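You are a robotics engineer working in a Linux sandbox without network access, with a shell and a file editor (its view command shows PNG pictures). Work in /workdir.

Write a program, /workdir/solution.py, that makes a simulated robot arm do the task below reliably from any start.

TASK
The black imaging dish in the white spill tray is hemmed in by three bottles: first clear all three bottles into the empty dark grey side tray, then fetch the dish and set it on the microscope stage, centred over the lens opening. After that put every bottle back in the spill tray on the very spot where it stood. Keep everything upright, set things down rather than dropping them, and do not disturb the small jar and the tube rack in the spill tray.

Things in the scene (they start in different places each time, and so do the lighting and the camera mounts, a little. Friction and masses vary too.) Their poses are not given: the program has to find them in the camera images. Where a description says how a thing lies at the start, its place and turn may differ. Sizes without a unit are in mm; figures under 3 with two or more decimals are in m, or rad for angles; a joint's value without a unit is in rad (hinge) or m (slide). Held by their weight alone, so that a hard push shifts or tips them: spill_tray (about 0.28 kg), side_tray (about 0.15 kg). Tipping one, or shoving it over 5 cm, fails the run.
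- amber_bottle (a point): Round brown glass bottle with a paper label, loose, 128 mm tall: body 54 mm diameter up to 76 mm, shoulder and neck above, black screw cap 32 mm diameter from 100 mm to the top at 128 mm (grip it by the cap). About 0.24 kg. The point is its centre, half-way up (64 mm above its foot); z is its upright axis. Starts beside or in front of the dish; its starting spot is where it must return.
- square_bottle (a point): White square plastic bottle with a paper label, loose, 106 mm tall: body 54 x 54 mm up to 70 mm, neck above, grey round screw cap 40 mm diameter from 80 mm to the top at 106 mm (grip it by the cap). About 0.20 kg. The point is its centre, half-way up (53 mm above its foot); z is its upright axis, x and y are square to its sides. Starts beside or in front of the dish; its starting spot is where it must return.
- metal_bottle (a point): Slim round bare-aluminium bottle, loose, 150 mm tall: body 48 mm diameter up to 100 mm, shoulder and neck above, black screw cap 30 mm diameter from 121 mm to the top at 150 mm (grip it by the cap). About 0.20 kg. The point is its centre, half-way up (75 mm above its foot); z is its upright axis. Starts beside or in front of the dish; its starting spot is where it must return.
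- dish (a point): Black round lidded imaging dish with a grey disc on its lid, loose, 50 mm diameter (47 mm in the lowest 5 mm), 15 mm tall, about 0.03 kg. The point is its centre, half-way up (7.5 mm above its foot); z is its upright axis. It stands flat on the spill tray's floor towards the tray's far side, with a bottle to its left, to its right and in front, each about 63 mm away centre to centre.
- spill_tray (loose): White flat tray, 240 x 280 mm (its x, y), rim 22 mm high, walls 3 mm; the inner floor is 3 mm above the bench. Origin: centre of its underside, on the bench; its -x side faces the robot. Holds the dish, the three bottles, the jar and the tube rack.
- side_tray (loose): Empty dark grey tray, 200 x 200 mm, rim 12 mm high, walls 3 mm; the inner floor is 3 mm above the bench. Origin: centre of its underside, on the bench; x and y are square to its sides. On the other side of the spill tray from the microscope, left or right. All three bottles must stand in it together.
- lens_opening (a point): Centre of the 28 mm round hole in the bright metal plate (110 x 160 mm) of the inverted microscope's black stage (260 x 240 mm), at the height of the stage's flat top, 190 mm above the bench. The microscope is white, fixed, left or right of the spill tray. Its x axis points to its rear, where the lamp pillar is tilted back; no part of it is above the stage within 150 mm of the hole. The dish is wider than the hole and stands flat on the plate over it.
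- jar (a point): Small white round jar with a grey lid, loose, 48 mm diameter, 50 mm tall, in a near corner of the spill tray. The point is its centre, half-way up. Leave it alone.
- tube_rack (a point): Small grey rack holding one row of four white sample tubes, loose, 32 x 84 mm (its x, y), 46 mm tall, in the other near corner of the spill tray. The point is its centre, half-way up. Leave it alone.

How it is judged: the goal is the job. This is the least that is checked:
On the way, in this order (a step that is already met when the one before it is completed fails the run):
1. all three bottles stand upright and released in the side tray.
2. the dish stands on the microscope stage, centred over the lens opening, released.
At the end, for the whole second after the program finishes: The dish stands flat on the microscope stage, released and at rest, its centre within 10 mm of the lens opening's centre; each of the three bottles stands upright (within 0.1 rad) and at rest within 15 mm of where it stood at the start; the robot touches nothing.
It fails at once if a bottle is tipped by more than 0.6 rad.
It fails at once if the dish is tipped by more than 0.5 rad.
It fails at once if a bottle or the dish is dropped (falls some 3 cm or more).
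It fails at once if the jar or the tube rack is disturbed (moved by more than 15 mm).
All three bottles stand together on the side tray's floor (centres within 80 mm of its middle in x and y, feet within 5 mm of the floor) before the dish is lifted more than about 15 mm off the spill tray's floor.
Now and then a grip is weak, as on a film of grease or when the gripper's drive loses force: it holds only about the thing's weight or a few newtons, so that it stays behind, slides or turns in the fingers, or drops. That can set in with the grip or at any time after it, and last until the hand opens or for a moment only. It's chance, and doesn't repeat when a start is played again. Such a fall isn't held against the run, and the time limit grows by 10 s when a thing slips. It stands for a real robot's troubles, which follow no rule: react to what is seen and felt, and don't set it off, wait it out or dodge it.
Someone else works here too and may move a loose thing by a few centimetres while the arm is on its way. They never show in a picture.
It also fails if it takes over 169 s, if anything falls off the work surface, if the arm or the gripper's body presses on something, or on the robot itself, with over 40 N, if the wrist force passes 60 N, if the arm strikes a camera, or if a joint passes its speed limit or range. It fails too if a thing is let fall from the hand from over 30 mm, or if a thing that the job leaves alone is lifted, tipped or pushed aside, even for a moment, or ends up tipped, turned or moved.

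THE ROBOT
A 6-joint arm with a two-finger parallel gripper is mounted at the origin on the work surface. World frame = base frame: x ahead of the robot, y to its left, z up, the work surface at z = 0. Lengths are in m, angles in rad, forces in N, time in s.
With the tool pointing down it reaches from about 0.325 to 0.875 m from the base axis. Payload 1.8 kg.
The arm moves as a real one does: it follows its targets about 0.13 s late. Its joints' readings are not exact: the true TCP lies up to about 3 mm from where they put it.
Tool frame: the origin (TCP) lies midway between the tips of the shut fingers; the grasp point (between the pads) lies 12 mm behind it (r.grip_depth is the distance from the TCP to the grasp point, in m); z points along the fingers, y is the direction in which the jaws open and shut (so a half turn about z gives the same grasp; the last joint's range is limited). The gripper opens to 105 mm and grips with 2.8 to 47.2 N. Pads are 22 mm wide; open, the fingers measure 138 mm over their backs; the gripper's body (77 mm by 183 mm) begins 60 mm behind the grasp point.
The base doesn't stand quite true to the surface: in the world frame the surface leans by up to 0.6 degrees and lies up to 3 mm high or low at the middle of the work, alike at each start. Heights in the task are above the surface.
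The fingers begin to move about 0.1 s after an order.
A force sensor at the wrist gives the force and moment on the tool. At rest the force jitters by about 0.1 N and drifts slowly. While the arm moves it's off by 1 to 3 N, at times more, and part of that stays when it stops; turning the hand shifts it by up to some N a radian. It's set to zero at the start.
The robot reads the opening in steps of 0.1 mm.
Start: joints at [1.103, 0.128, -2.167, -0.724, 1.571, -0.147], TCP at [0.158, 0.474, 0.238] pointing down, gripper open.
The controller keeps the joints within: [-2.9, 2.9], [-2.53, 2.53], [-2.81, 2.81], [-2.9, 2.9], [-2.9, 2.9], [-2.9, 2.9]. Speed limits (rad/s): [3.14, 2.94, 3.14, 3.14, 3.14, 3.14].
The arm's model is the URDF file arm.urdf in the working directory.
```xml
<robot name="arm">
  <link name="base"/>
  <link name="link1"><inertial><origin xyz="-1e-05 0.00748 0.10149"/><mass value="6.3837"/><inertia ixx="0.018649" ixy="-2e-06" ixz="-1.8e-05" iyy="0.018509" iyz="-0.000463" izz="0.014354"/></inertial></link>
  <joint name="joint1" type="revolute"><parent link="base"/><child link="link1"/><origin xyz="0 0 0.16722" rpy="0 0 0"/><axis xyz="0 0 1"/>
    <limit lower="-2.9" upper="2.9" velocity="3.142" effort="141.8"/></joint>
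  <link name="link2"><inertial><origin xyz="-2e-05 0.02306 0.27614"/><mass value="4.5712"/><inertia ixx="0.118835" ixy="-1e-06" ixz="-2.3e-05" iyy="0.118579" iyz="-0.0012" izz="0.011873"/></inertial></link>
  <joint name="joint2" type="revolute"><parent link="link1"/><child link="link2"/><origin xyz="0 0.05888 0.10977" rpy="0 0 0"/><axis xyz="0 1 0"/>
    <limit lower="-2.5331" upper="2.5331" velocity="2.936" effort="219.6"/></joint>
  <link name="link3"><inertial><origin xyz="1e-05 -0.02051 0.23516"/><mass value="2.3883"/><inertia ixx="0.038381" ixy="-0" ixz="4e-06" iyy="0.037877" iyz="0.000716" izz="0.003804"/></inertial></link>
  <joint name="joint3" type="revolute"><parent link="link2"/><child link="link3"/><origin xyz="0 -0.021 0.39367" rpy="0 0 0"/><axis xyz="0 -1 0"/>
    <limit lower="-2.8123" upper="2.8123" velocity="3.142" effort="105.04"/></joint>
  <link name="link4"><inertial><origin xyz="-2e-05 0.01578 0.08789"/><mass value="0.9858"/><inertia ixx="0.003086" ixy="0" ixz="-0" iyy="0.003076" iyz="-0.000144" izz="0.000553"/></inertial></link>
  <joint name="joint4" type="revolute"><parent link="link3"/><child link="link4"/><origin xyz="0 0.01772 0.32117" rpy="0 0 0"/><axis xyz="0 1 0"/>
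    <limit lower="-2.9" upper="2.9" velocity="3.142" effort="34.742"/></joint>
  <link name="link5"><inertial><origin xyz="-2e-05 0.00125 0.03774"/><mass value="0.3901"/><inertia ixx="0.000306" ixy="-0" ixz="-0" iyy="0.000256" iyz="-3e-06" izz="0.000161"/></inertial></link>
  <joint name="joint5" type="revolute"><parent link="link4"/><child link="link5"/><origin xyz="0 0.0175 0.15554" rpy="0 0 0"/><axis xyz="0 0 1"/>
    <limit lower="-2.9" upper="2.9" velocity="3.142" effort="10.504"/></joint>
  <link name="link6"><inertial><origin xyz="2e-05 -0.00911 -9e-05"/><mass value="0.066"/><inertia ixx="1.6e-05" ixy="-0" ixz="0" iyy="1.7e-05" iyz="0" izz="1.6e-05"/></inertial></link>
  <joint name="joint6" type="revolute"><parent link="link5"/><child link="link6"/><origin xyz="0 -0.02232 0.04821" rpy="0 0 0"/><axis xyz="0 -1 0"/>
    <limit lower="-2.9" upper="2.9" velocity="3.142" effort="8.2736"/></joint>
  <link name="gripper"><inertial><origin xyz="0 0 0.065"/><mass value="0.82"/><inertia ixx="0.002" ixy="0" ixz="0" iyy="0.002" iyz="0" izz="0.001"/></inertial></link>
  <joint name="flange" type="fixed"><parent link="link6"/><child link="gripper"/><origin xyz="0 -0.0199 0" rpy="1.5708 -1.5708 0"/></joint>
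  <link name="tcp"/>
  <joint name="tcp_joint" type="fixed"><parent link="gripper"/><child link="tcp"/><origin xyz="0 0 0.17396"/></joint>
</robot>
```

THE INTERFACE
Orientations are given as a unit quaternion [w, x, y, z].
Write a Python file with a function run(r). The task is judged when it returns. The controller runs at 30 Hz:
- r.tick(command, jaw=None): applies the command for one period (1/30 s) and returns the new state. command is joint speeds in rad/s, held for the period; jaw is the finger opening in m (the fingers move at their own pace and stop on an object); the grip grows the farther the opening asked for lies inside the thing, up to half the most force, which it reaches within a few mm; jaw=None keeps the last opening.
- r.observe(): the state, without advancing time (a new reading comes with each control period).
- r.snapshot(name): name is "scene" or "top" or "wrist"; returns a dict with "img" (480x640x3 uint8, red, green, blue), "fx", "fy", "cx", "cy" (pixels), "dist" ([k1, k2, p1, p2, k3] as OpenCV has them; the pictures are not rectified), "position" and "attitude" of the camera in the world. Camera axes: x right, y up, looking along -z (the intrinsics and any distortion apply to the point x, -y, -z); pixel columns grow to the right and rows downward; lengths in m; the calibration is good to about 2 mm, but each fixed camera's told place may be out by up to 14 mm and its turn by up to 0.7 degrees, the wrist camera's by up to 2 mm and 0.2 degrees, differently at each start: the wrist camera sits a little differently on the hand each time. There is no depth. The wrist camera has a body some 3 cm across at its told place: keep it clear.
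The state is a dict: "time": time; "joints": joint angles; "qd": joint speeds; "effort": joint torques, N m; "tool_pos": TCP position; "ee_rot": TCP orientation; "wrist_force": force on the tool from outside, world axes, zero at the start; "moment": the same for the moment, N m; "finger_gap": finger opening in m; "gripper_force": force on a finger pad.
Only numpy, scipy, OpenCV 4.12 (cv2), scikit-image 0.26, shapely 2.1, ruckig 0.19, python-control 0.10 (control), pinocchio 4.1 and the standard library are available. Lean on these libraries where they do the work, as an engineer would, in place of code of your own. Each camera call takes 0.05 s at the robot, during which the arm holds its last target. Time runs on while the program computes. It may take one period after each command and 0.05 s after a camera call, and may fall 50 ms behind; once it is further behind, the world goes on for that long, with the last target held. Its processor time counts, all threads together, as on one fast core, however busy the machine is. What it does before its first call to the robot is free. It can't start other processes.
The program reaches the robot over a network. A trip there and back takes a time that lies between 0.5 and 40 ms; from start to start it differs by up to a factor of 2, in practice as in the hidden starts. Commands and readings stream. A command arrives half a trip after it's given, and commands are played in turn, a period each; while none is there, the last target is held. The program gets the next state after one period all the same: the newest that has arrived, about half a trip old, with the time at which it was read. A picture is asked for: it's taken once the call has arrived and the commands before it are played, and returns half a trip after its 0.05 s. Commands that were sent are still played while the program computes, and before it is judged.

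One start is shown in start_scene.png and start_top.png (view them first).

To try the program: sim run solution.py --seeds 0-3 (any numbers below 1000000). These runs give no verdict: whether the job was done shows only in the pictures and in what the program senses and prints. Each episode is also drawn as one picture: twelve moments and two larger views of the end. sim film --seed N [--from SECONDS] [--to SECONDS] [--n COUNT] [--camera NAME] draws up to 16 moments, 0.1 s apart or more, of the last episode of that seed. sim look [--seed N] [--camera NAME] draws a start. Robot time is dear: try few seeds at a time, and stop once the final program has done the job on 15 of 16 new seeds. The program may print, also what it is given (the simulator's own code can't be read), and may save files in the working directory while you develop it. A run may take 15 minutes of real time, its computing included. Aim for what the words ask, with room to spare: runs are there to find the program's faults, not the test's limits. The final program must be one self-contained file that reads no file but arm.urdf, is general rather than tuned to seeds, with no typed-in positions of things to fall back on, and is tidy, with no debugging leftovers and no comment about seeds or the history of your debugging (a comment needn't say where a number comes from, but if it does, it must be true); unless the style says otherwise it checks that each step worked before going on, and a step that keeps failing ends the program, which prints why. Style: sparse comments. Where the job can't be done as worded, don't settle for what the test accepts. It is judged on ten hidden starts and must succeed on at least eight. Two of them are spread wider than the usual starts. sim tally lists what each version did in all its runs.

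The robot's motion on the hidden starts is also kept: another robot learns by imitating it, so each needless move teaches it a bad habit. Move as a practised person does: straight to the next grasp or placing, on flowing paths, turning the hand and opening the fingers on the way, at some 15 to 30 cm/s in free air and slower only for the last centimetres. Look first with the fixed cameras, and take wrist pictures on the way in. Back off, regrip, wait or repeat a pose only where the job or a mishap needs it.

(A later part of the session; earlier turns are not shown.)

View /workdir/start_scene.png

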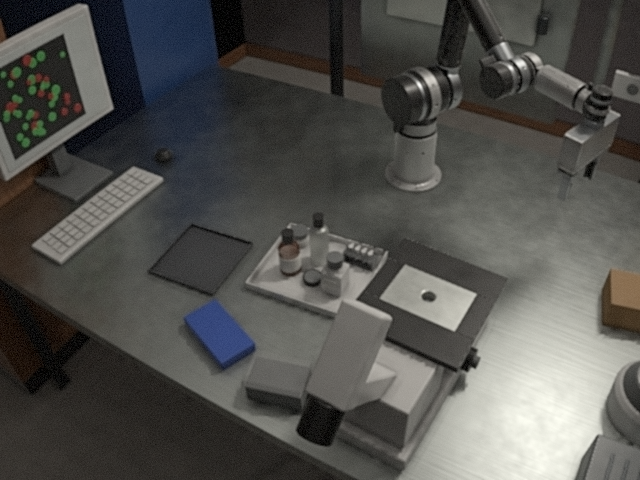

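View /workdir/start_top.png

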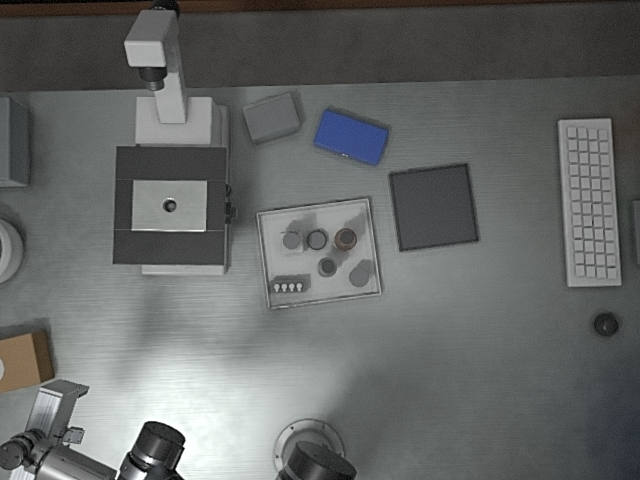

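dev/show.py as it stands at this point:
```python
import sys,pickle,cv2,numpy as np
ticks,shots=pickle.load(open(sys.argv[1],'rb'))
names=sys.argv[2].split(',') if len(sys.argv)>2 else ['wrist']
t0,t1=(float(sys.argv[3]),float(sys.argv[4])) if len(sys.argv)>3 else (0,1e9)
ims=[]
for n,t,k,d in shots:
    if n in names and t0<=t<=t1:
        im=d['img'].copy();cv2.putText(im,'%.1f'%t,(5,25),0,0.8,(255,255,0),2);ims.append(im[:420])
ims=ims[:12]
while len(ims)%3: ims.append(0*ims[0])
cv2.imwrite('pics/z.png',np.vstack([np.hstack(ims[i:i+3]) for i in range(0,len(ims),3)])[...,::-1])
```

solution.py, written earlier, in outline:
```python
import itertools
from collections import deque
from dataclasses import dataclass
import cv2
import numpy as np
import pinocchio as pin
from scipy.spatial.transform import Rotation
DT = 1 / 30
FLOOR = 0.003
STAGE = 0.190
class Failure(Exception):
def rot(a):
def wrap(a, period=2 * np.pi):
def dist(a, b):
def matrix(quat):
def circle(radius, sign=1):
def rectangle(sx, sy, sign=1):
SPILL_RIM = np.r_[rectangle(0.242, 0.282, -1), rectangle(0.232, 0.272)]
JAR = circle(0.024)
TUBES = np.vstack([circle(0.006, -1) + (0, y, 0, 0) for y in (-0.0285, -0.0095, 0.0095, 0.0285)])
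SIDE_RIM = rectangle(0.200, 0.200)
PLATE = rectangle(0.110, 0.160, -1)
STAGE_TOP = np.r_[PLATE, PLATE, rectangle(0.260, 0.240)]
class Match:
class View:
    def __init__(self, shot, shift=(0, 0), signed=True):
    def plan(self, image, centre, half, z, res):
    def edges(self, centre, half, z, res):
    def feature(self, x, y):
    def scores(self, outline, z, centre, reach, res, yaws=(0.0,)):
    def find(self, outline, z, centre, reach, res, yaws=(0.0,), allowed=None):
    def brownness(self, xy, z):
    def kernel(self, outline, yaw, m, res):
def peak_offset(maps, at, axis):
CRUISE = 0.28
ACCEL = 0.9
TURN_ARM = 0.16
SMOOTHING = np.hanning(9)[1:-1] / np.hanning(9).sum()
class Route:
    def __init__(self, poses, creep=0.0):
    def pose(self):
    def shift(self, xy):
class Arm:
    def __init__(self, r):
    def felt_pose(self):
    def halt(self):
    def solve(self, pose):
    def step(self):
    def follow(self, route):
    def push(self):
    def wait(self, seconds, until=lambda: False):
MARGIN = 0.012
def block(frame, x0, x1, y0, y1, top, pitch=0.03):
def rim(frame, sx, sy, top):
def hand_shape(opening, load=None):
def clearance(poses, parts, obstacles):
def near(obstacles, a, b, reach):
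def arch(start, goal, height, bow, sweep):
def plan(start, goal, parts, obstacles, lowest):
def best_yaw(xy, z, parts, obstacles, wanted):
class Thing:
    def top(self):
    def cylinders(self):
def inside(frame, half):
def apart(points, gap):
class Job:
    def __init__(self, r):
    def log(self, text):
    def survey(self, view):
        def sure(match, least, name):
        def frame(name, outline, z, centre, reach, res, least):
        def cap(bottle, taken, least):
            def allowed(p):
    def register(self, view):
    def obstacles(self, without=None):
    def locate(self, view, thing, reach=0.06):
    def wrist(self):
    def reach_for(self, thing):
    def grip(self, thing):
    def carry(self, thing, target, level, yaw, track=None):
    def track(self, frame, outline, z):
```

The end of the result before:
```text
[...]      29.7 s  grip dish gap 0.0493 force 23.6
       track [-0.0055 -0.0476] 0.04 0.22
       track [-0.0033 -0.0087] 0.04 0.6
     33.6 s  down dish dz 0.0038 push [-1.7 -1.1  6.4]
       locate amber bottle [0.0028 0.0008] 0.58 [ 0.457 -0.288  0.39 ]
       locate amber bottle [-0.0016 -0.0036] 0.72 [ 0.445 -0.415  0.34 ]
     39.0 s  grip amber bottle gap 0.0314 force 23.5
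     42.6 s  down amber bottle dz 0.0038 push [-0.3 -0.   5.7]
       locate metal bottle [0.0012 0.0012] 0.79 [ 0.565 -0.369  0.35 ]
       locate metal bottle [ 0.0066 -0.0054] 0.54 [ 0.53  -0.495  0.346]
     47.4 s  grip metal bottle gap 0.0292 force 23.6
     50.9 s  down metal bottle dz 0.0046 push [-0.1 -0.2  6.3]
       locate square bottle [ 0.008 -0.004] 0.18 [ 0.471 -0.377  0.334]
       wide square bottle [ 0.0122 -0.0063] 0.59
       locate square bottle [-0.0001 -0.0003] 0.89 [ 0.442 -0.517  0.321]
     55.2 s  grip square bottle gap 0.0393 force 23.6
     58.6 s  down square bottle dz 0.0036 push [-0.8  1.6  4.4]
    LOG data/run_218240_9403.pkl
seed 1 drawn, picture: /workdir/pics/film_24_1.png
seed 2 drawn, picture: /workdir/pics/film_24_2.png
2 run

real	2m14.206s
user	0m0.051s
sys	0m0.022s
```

```bash
cd /workdir; f=data/run_218240_9403.pkl; python dev/show.py $f wrist 0 26; cp pics/z.png pics/z1.png; python dev/show.py $f wrist 26 70;  cp pics/z.png pics/z2.png; python dev/show.py $f top; python dev/plot.py $f 26 60
```

View /workdir/pics/z1.png

View /workdir/pics/z2.png

View /workdir/pics/z.png

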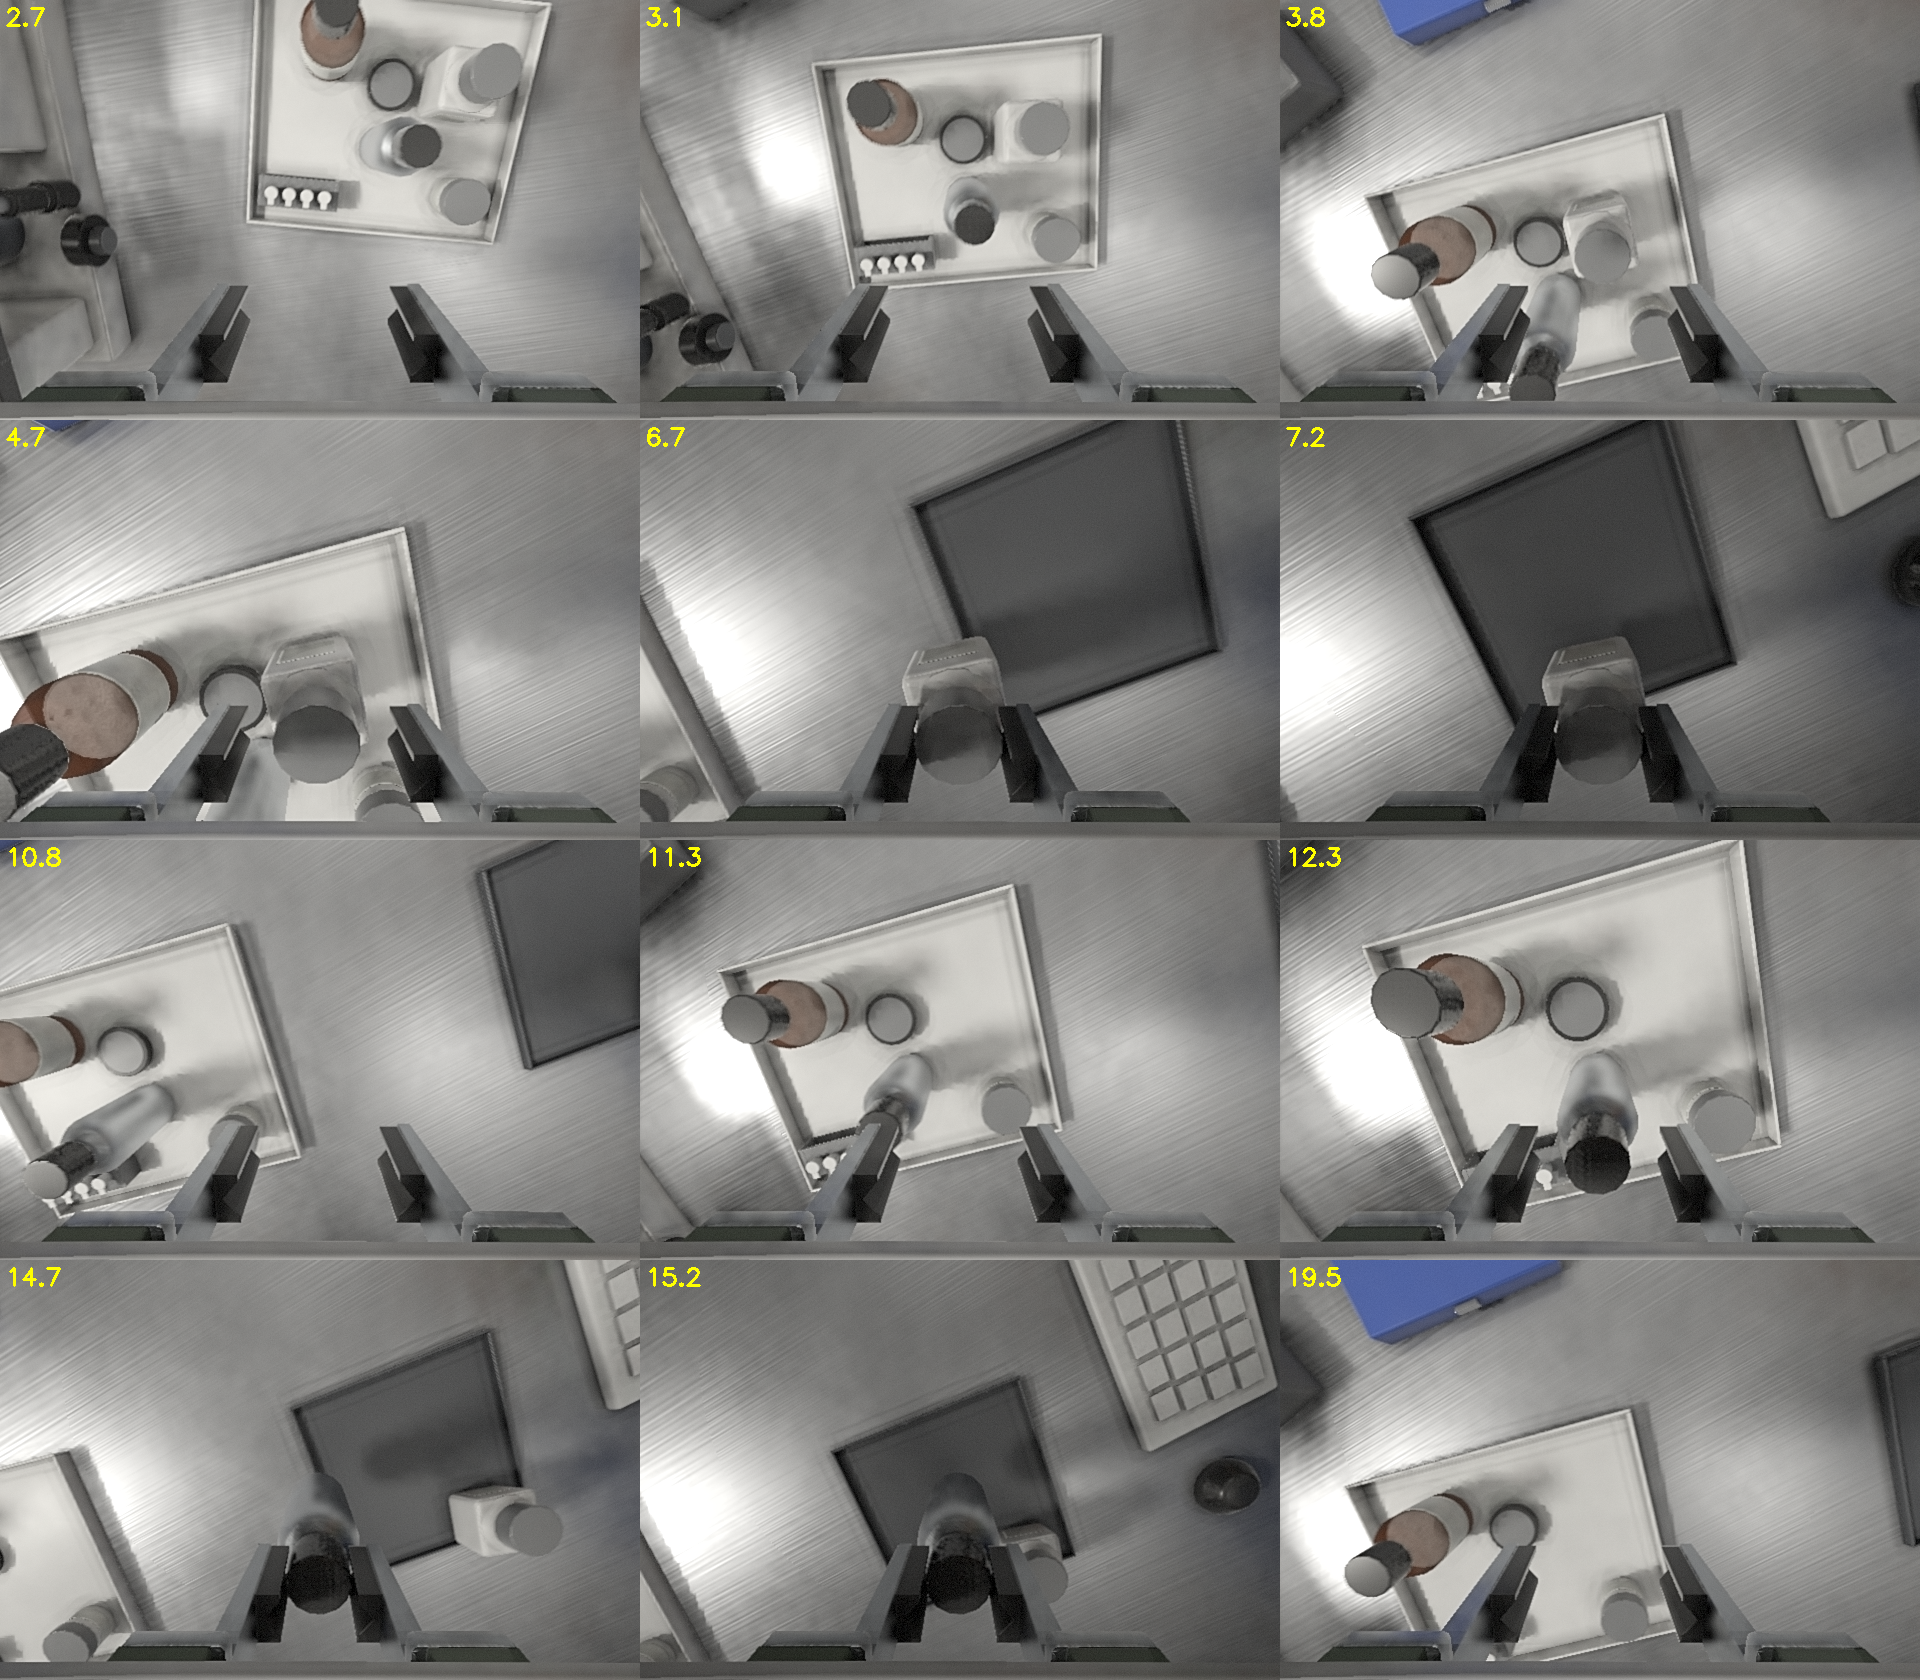

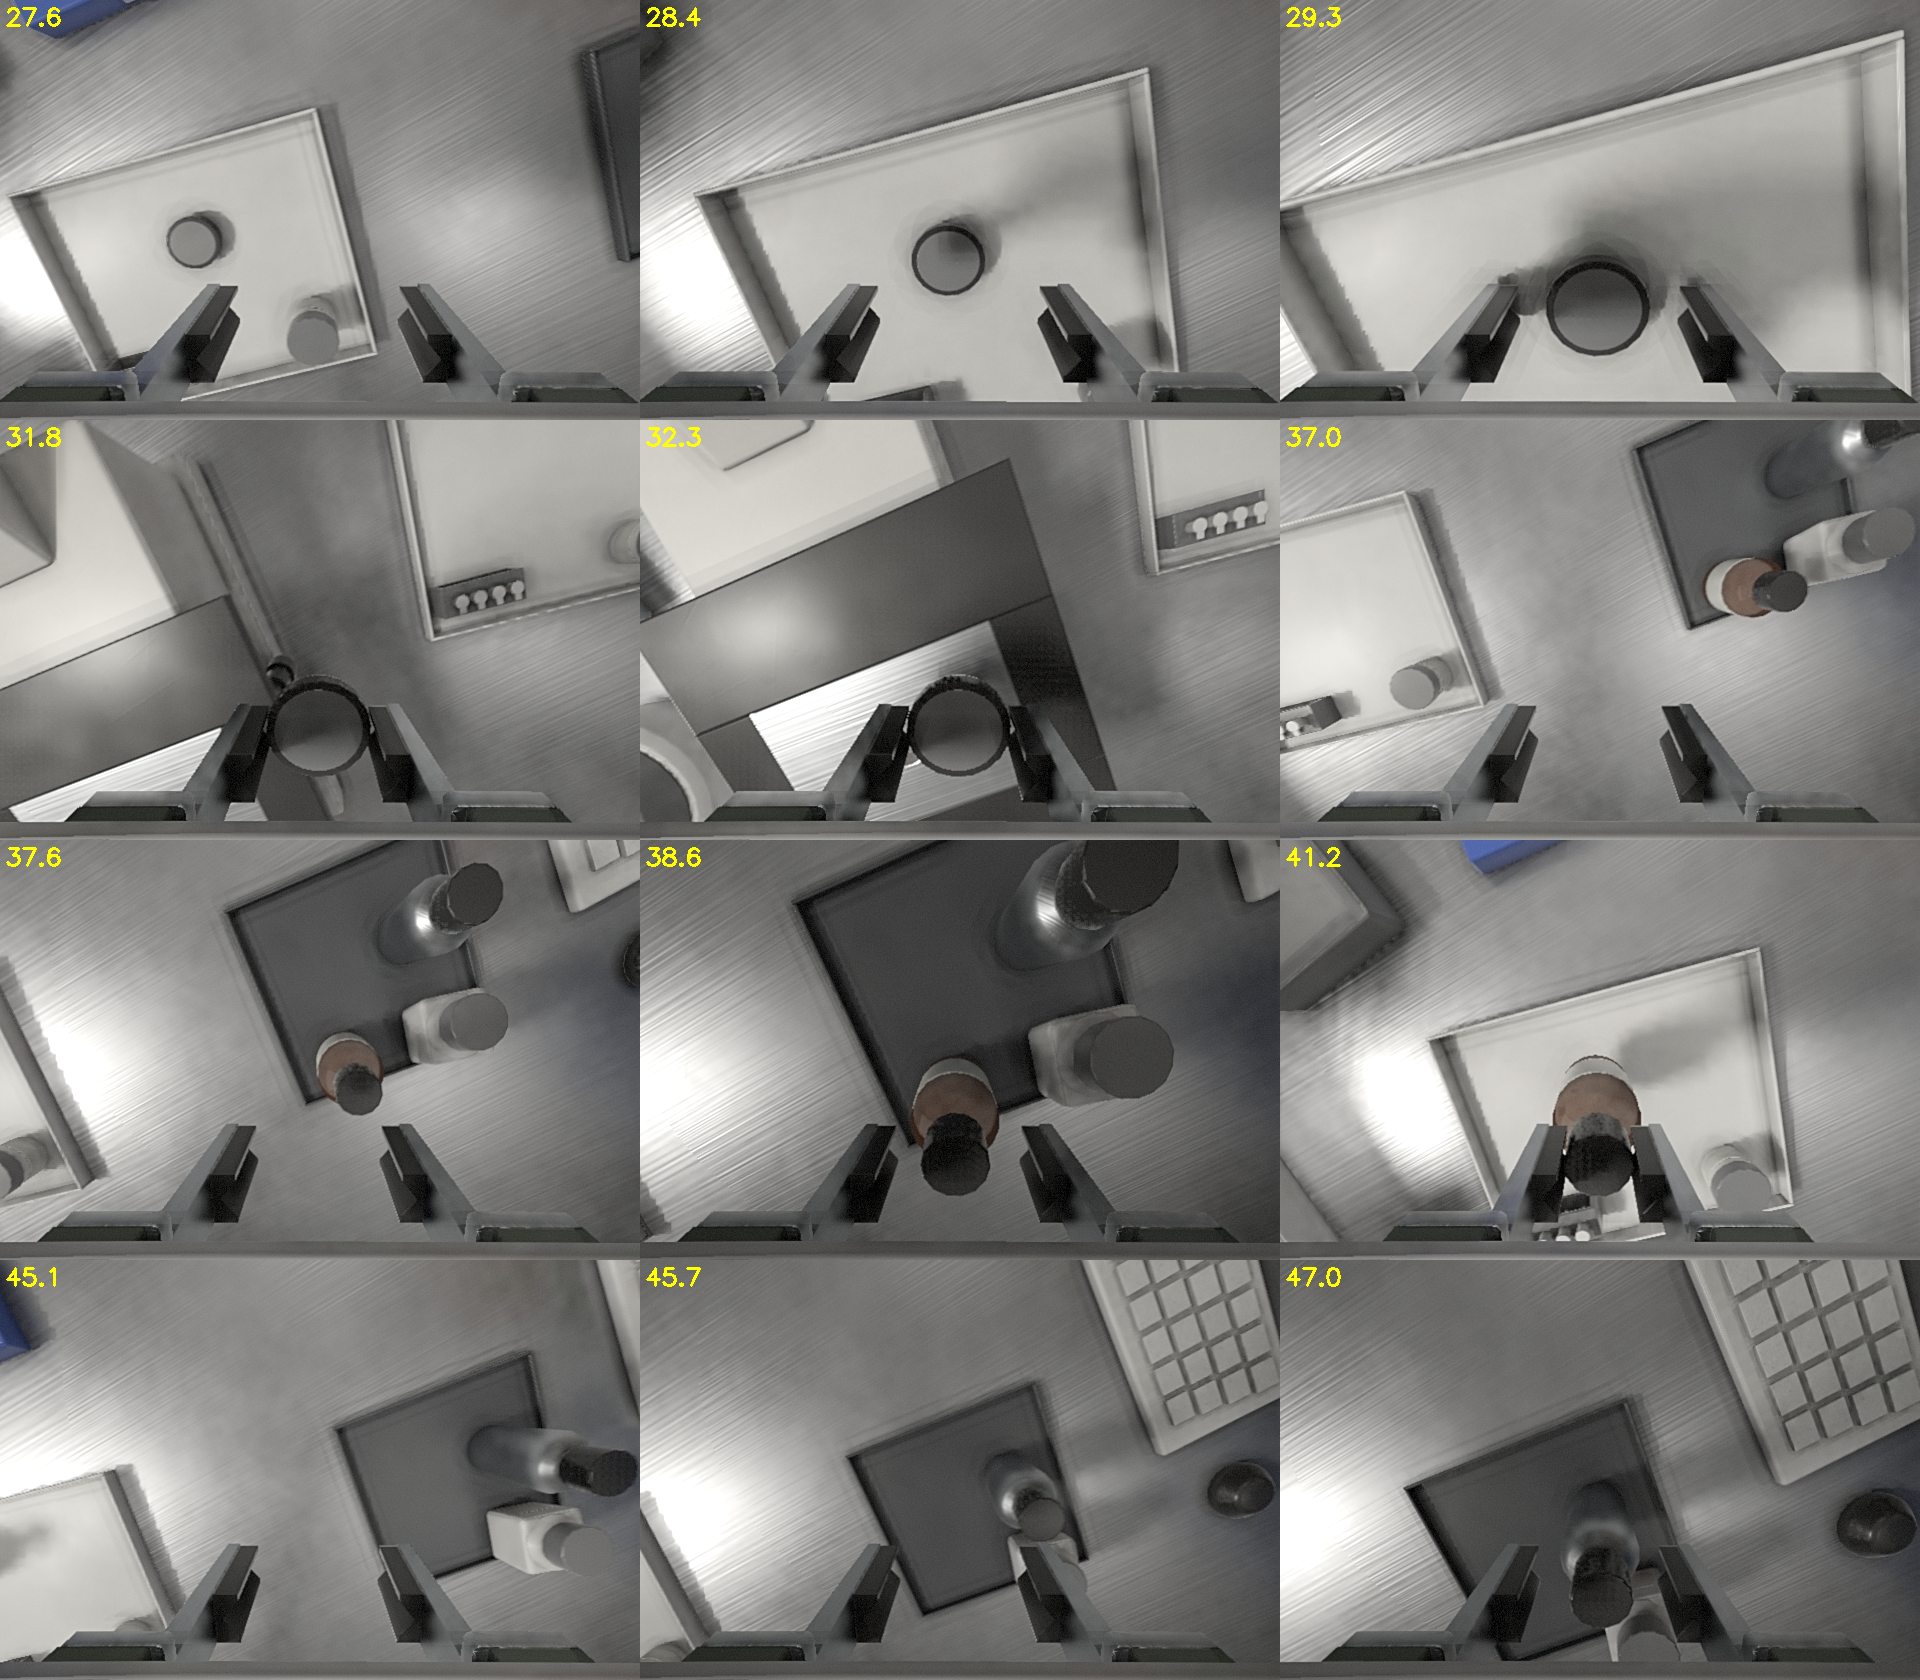

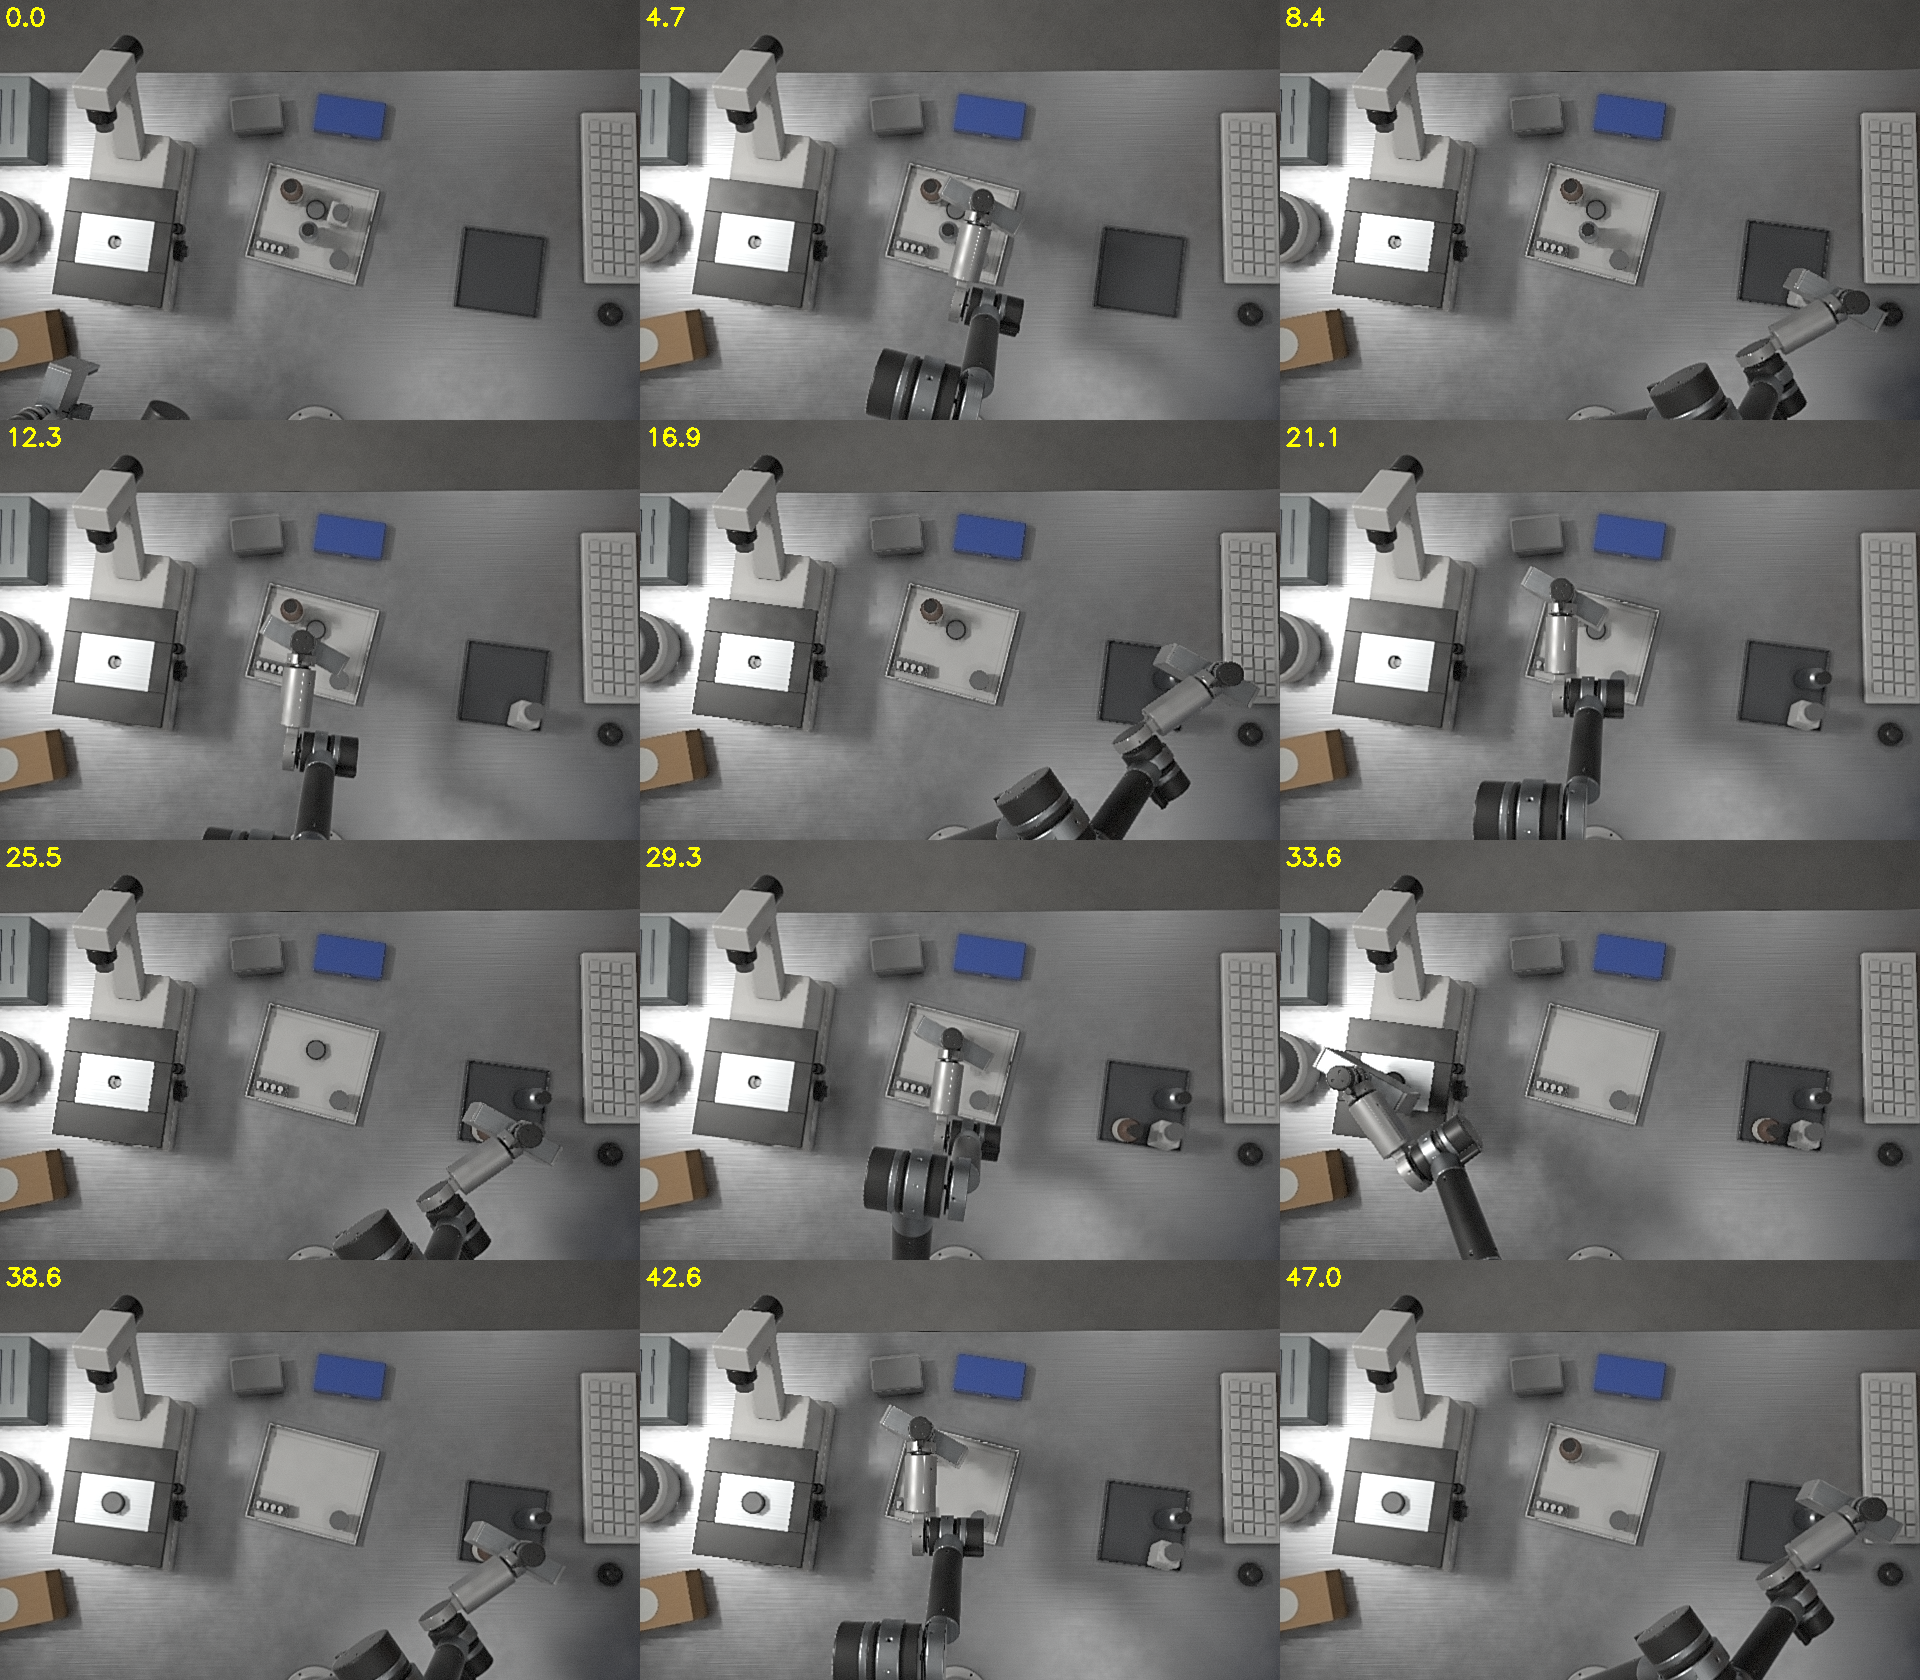

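```bash
cd /workdir; cat > dev/bench.py <<'E'
import sys,pickle,glob,time
sys.path.insert(0,'.')
from solution import *
SPEC={'amber':(.128,.016,.100,.027,.076),'square':(.106,.02,.08,None,None),'metal':(.150,.015,.121,.024,.100)}
def cases(f):
    ticks,shots=pickle.load(open(f,'rb'));ev=[];held=None
    for i,(c,j,s) in enumerate(ticks):
        if held is None and s['gripper_force']>15:
            g=s['finger_gap'];held='metal' if g<.0303 else 'amber' if g<.035 else 'square' if g<.045 else 'dish'
            ev.append((held,'up',s['time'],s['tool_pos'][:2]))
        elif held and s['gripper_force']<1: ev.append((held,'down',s['time'],ticks[i-4][2]['tool_pos'][:2]));held=None
    for n,t,k,d in shots:
        if n!='wrist':continue
        for name in SPEC:
            e=[x for x in ev if x[0]==name];nxt=[x for x in e if x[2]>t];prev=[x for x in e if x[2]<=t]
            if prev and prev[-1][1]=='up':continue
            xy=prev[-1][3] if prev else nxt[0][3] if nxt else None
            if xy is None: continue
            s=ticks[k-1][2]
            if s['gripper_force']>1 or dist(s['tool_pos'],xy)>0.13: continue
            yield name,t,d,xy,s
MOUNT=np.array([[0,.96109,.27623],[1,0,0],[0,.27623,-.96109]])*(1,-1,-1);MP=np.array([.0756,.00125,-.15435])
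def handmask(d,gap):
    m=np.ones((480,640),np.float32);m[368:]=1;m[398:]=0;m[:2]=0;m[:,:2]=0;m[:,-2:]=0
    for sd in(-1,1):
      for box in(((-.013,.013),(gap/2-.003,gap/2+.012),(.002,-.045)),((-.013,.013),(gap/2+.004,gap/2+.019),(-.02,-.07)),((-.02,.02),(gap/2+.012,gap/2+.06),(-.06,-.07))):
        P=np.array(list(itertools.product(*box)))*(1,sd,1);c=(P-MP)@MOUNT;p=c[:,:2]/c[:,2:]*d['fx']+(d['cx'],d['cy'])
        cv2.fillConvexPoly(m,cv2.convexHull(p.astype(np.int32)),0)
    return m
def ringmap(v,mask,outline,z,c,reach,res):
    m=int(np.hypot(*outline[:,:2].T).max()/res)+2;n=int(np.ceil(reach/res));h=(n+m-.5)*res
    w=v.plan(mask,c,h,z,res);e=v.edges(c,h,z,res)*w[...,None];k=v.kernel(outline,0,m,res)
    return cv2.matchTemplate(e,k,cv2.TM_CCORR),cv2.matchTemplate(w,np.linalg.norm(k,axis=2),cv2.TM_CCORR)
def arc(r,u,lo):
    o=circle(r);return o[o[:,2:]@u>lo]
if __name__=='__main__':
  res=.00125;reach=.05;n=40;g=np.hypot(*np.mgrid[-n:n+1,-n:n+1])*res;out={}
  for f in sorted(glob.glob('data/run_*.pkl')):
    for name,t,d,xy,s in cases(f):
        v=View(d,signed=False);mask=handmask(d,s['finger_gap']);H,r,hb,R,hs=SPEC[name]
        u=v.origin[:2]-xy;u/=np.linalg.norm(u)
        top=ringmap(v,mask,circle(r*.985),H+.003,xy,reach,res)
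        if top[1][n,n]<.6:continue
        N=lambda a:a[0]/np.maximum(a[1],.7)
        bot=N(ringmap(v,mask,arc(r*.985,u,-.1),hb+.003,xy,reach,res))
        far=N(ringmap(v,mask,arc(r*.985,-u,0),H+.003,xy,reach,res));nr=N(ringmap(v,mask,arc(r*.985,u,0),H+.003,xy,reach,res))
        top=N(top)
        sh=N(ringmap(v,mask,arc(R,u,-.5),hs+.003,xy,reach,res)) if R else bot
        ft=N(ringmap(v,mask,arc(R,u,-.1),.003,xy,reach,res)) if R else bot
        mid=N(ringmap(v,mask,circle(r*.985)[abs(circle(r)[:,2:]@u)<.25],(H+hb)/2+.003,xy,reach,res))
        V={'top':top,'top+bot':(2*top+bot)/3,'far+n+bot':(2*far+nr+bot)/4,'+mid':(2*far+nr+bot+mid)/5,'+sh':(2*far+nr+bot+mid+sh)/6,'+ft':(2*far+nr+bot+mid+.7*sh+.7*ft)/6.4}
        line=''
        for k,M in V.items():
            a,b=M[g<.007].max(),M[g>.010].max();out.setdefault(k,[]).append((a,b));line+=' | %.2f %.2f'%(a,b)
        M=V['+mid']*(g<.007);print('%-6s %5.1f d%3d h%4d'%(name,t,1000*dist(s['tool_pos'],xy),1000*(s['tool_pos'][2]-H)),line,(np.array(np.unravel_index(M.argmax(),M.shape))-n)*1.25)
  for k,a in out.items():
    a=np.array(a);print(k,'true min %.2f p10 %.2f false max %.2f p90 %.2f margin min %.2f p10 %.2f'%(a[:,0].min(),np.percentile(a[:,0],10),a[:,1].max(),np.percentile(a[:,1],90),(a[:,0]-a[:,1]).min(),np.percentile(a[:,0]-a[:,1],10)))
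E
python dev/bench.py
```

```text
amber    3.1 d 16 h  72  | 0.79 0.75 | 0.64 0.68 | 0.70 0.65 | 0.63 0.65 | 0.62 0.56 | 0.61 0.50 [-1.25  0.  ]
amber    4.0 d  0 h -18  | 0.67 0.66 | 0.64 0.63 | 0.65 0.48 | 0.67 0.48 | 0.67 0.37 | 0.66 0.34 [-1.25  0.  ]
metal   10.2 d 64 h  40  | 0.66 0.53 | 0.48 0.41 | 0.54 0.48 | 0.53 0.37 | 0.49 0.30 | 0.48 0.27 [-1.25  0.  ]
square  11.1 d101 h  26  | 0.72 0.34 | 0.62 0.32 | 0.70 0.30 | 0.71 0.33 | 0.66 0.32 | 0.65 0.32 [0.   1.25]
metal   11.1 d  0 h -17  | 0.76 0.44 | 0.62 0.36 | 0.70 0.39 | 0.72 0.42 | 0.67 0.33 | 0.65 0.32 [-2.5  0. ]
square  17.9 d 29 h  71  | 0.58 0.84 | 0.56 0.79 | 0.57 0.82 | 0.57 0.82 | 0.57 0.80 | 0.57 0.79 [0. 0.]
square  18.7 d  0 h -16  | 0.59 0.58 | 0.59 0.51 | 0.57 0.50 | 0.61 0.52 | 0.60 0.51 | 0.60 0.51 [ 0.   -1.25]
amber    3.1 d 16 h  71  | 0.81 0.74 | 0.65 0.64 | 0.71 0.64 | 0.65 0.64 | 0.63 0.56 | 0.62 0.49 [-1.25  0.  ]
amber    4.1 d  0 h -18  | 0.69 0.64 | 0.65 0.64 | 0.67 0.49 | 0.66 0.47 | 0.66 0.36 | 0.65 0.34 [-1.25  0.  ]
metal    2.7 d112 h  85  | 0.94 0.87 | 0.78 0.77 | 0.82 0.78 | 0.83 0.81 | 0.80 0.69 | 0.75 0.64 [-1.25 -1.25]
amber    3.1 d125 h  99  | 0.74 0.66 | 0.56 0.59 | 0.63 0.60 | 0.56 0.62 | 0.62 0.58 | 0.59 0.60 [-1.25  0.  ]
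square   3.1 d123 h 121  | 0.80 0.38 | 0.79 0.32 | 0.77 0.36 | 0.77 0.40 | 0.77 0.38 | 0.77 0.37 [-1.25  0.  ]
metal    3.1 d 35 h  77  | 0.91 0.44 | 0.74 0.45 | 0.79 0.41 | 0.80 0.45 | 0.75 0.44 | 0.72 0.44 [-1.25 -1.25]
amber    3.8 d124 h  52  | 0.71 0.35 | 0.71 0.41 | 0.73 0.38 | 0.67 0.38 | 0.67 0.35 | 0.67 0.33 [0.   1.25]
square   3.8 d  9 h  74  | 0.55 0.82 | 0.60 0.66 | 0.55 0.70 | 0.61 0.66 | 0.63 0.61 | 0.63 0.59 [-1.25  0.  ]
square   4.7 d  0 h -17  | 0.83 0.43 | 0.73 0.39 | 0.75 0.39 | 0.76 0.42 | 0.72 0.40 | 0.70 0.40 [-1.25  0.  ]
amber   12.3 d108 h   3  | 0.51 0.45 | 0.50 0.48 | 0.52 0.39 | 0.50 0.39 | 0.55 0.33 | 0.54 0.31 [-1.25  1.25]
metal   12.3 d  0 h -18  | 0.86 0.53 | 0.60 0.45 | 0.68 0.42 | 0.64 0.47 | 0.61 0.42 | 0.61 0.39 [-1.25 -1.25]
amber   20.1 d 24 h  52  | 0.76 0.47 | 0.64 0.43 | 0.72 0.40 | 0.66 0.39 | 0.69 0.39 | 0.67 0.38 [-1.25  0.  ]
amber   21.1 d  0 h -18  | 0.94 0.79 | 0.76 0.56 | 0.81 0.59 | 0.81 0.58 | 0.78 0.48 | 0.77 0.46 [-1.25  0.  ]
amber   37.6 d 33 h  63  | 0.77 0.38 | 0.65 0.41 | 0.72 0.42 | 0.62 0.42 | 0.60 0.39 | 0.60 0.35 [ 0.  -2.5]
square  37.6 d124 h  85  | 0.13 0.66 | 0.28 0.65 | 0.27 0.70 | 0.23 0.66 | 0.29 0.65 | 0.31 0.65 [ 6.25 -2.5 ]
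amber   38.6 d  3 h -17  | 0.78 0.50 | 0.79 0.49 | 0.79 0.40 | 0.80 0.45 | 0.74 0.48 | 0.73 0.43 [-1.25 -1.25]
square  38.6 d 88 h   4  | 0.15 0.73 | 0.30 0.67 | 0.30 0.73 | 0.28 0.69 | 0.33 0.67 | 0.35 0.67 [ 6.25 -2.5 ]
metal   45.7 d 61 h  41  | 0.50 0.52 | 0.47 0.47 | 0.47 0.40 | 0.44 0.47 | 0.48 0.43 | 0.46 0.41 [ 3.75 -3.75]
metal   47.0 d  8 h -18  | 0.56 0.52 | 0.51 0.49 | 0.56 0.43 | 0.57 0.45 | 0.57 0.39 | 0.56 0.38 [ 0.  -2.5]
square  53.8 d 27 h  65  | 0.23 0.86 | 0.31 0.74 | 0.29 0.77 | 0.34 0.79 | 0.40 0.74 | 0.41 0.72 [ 3.75 -5.  ]
square  54.7 d 14 h -16  | 0.17 0.69 | 0.26 0.57 | 0.22 0.60 | 0.24 0.60 | 0.31 0.59 | 0.33 0.58 [ 5.   -3.75]
square  60.1 d  0 h  54  | 0.22 0.56 | 0.20 0.61 | 0.16 0.61 | 0.19 0.65 | 0.19 0.66 | 0.20 0.67 [-5.   2.5]
top true min 0.13 p10 0.21 false max 0.87 p90 0.83 margin min -0.63 p10 -0.52
top+bot true min 0.20 p10 0.30 false max 0.79 p90 0.69 margin min -0.43 p10 -0.37
far+n+bot true min 0.16 p10 0.28 false max 0.82 p90 0.74 margin min -0.48 p10 -0.43
+mid true min 0.19 p10 0.27 false max 0.82 p90 0.71 margin min -0.45 p10 -0.42
+sh true min 0.19 p10 0.33 false max 0.80 p90 0.67 margin min -0.48 p10 -0.34
+ft true min 0.20 p10 0.34 false max 0.79 p90 0.67 margin min -0.46 p10 -0.31
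```

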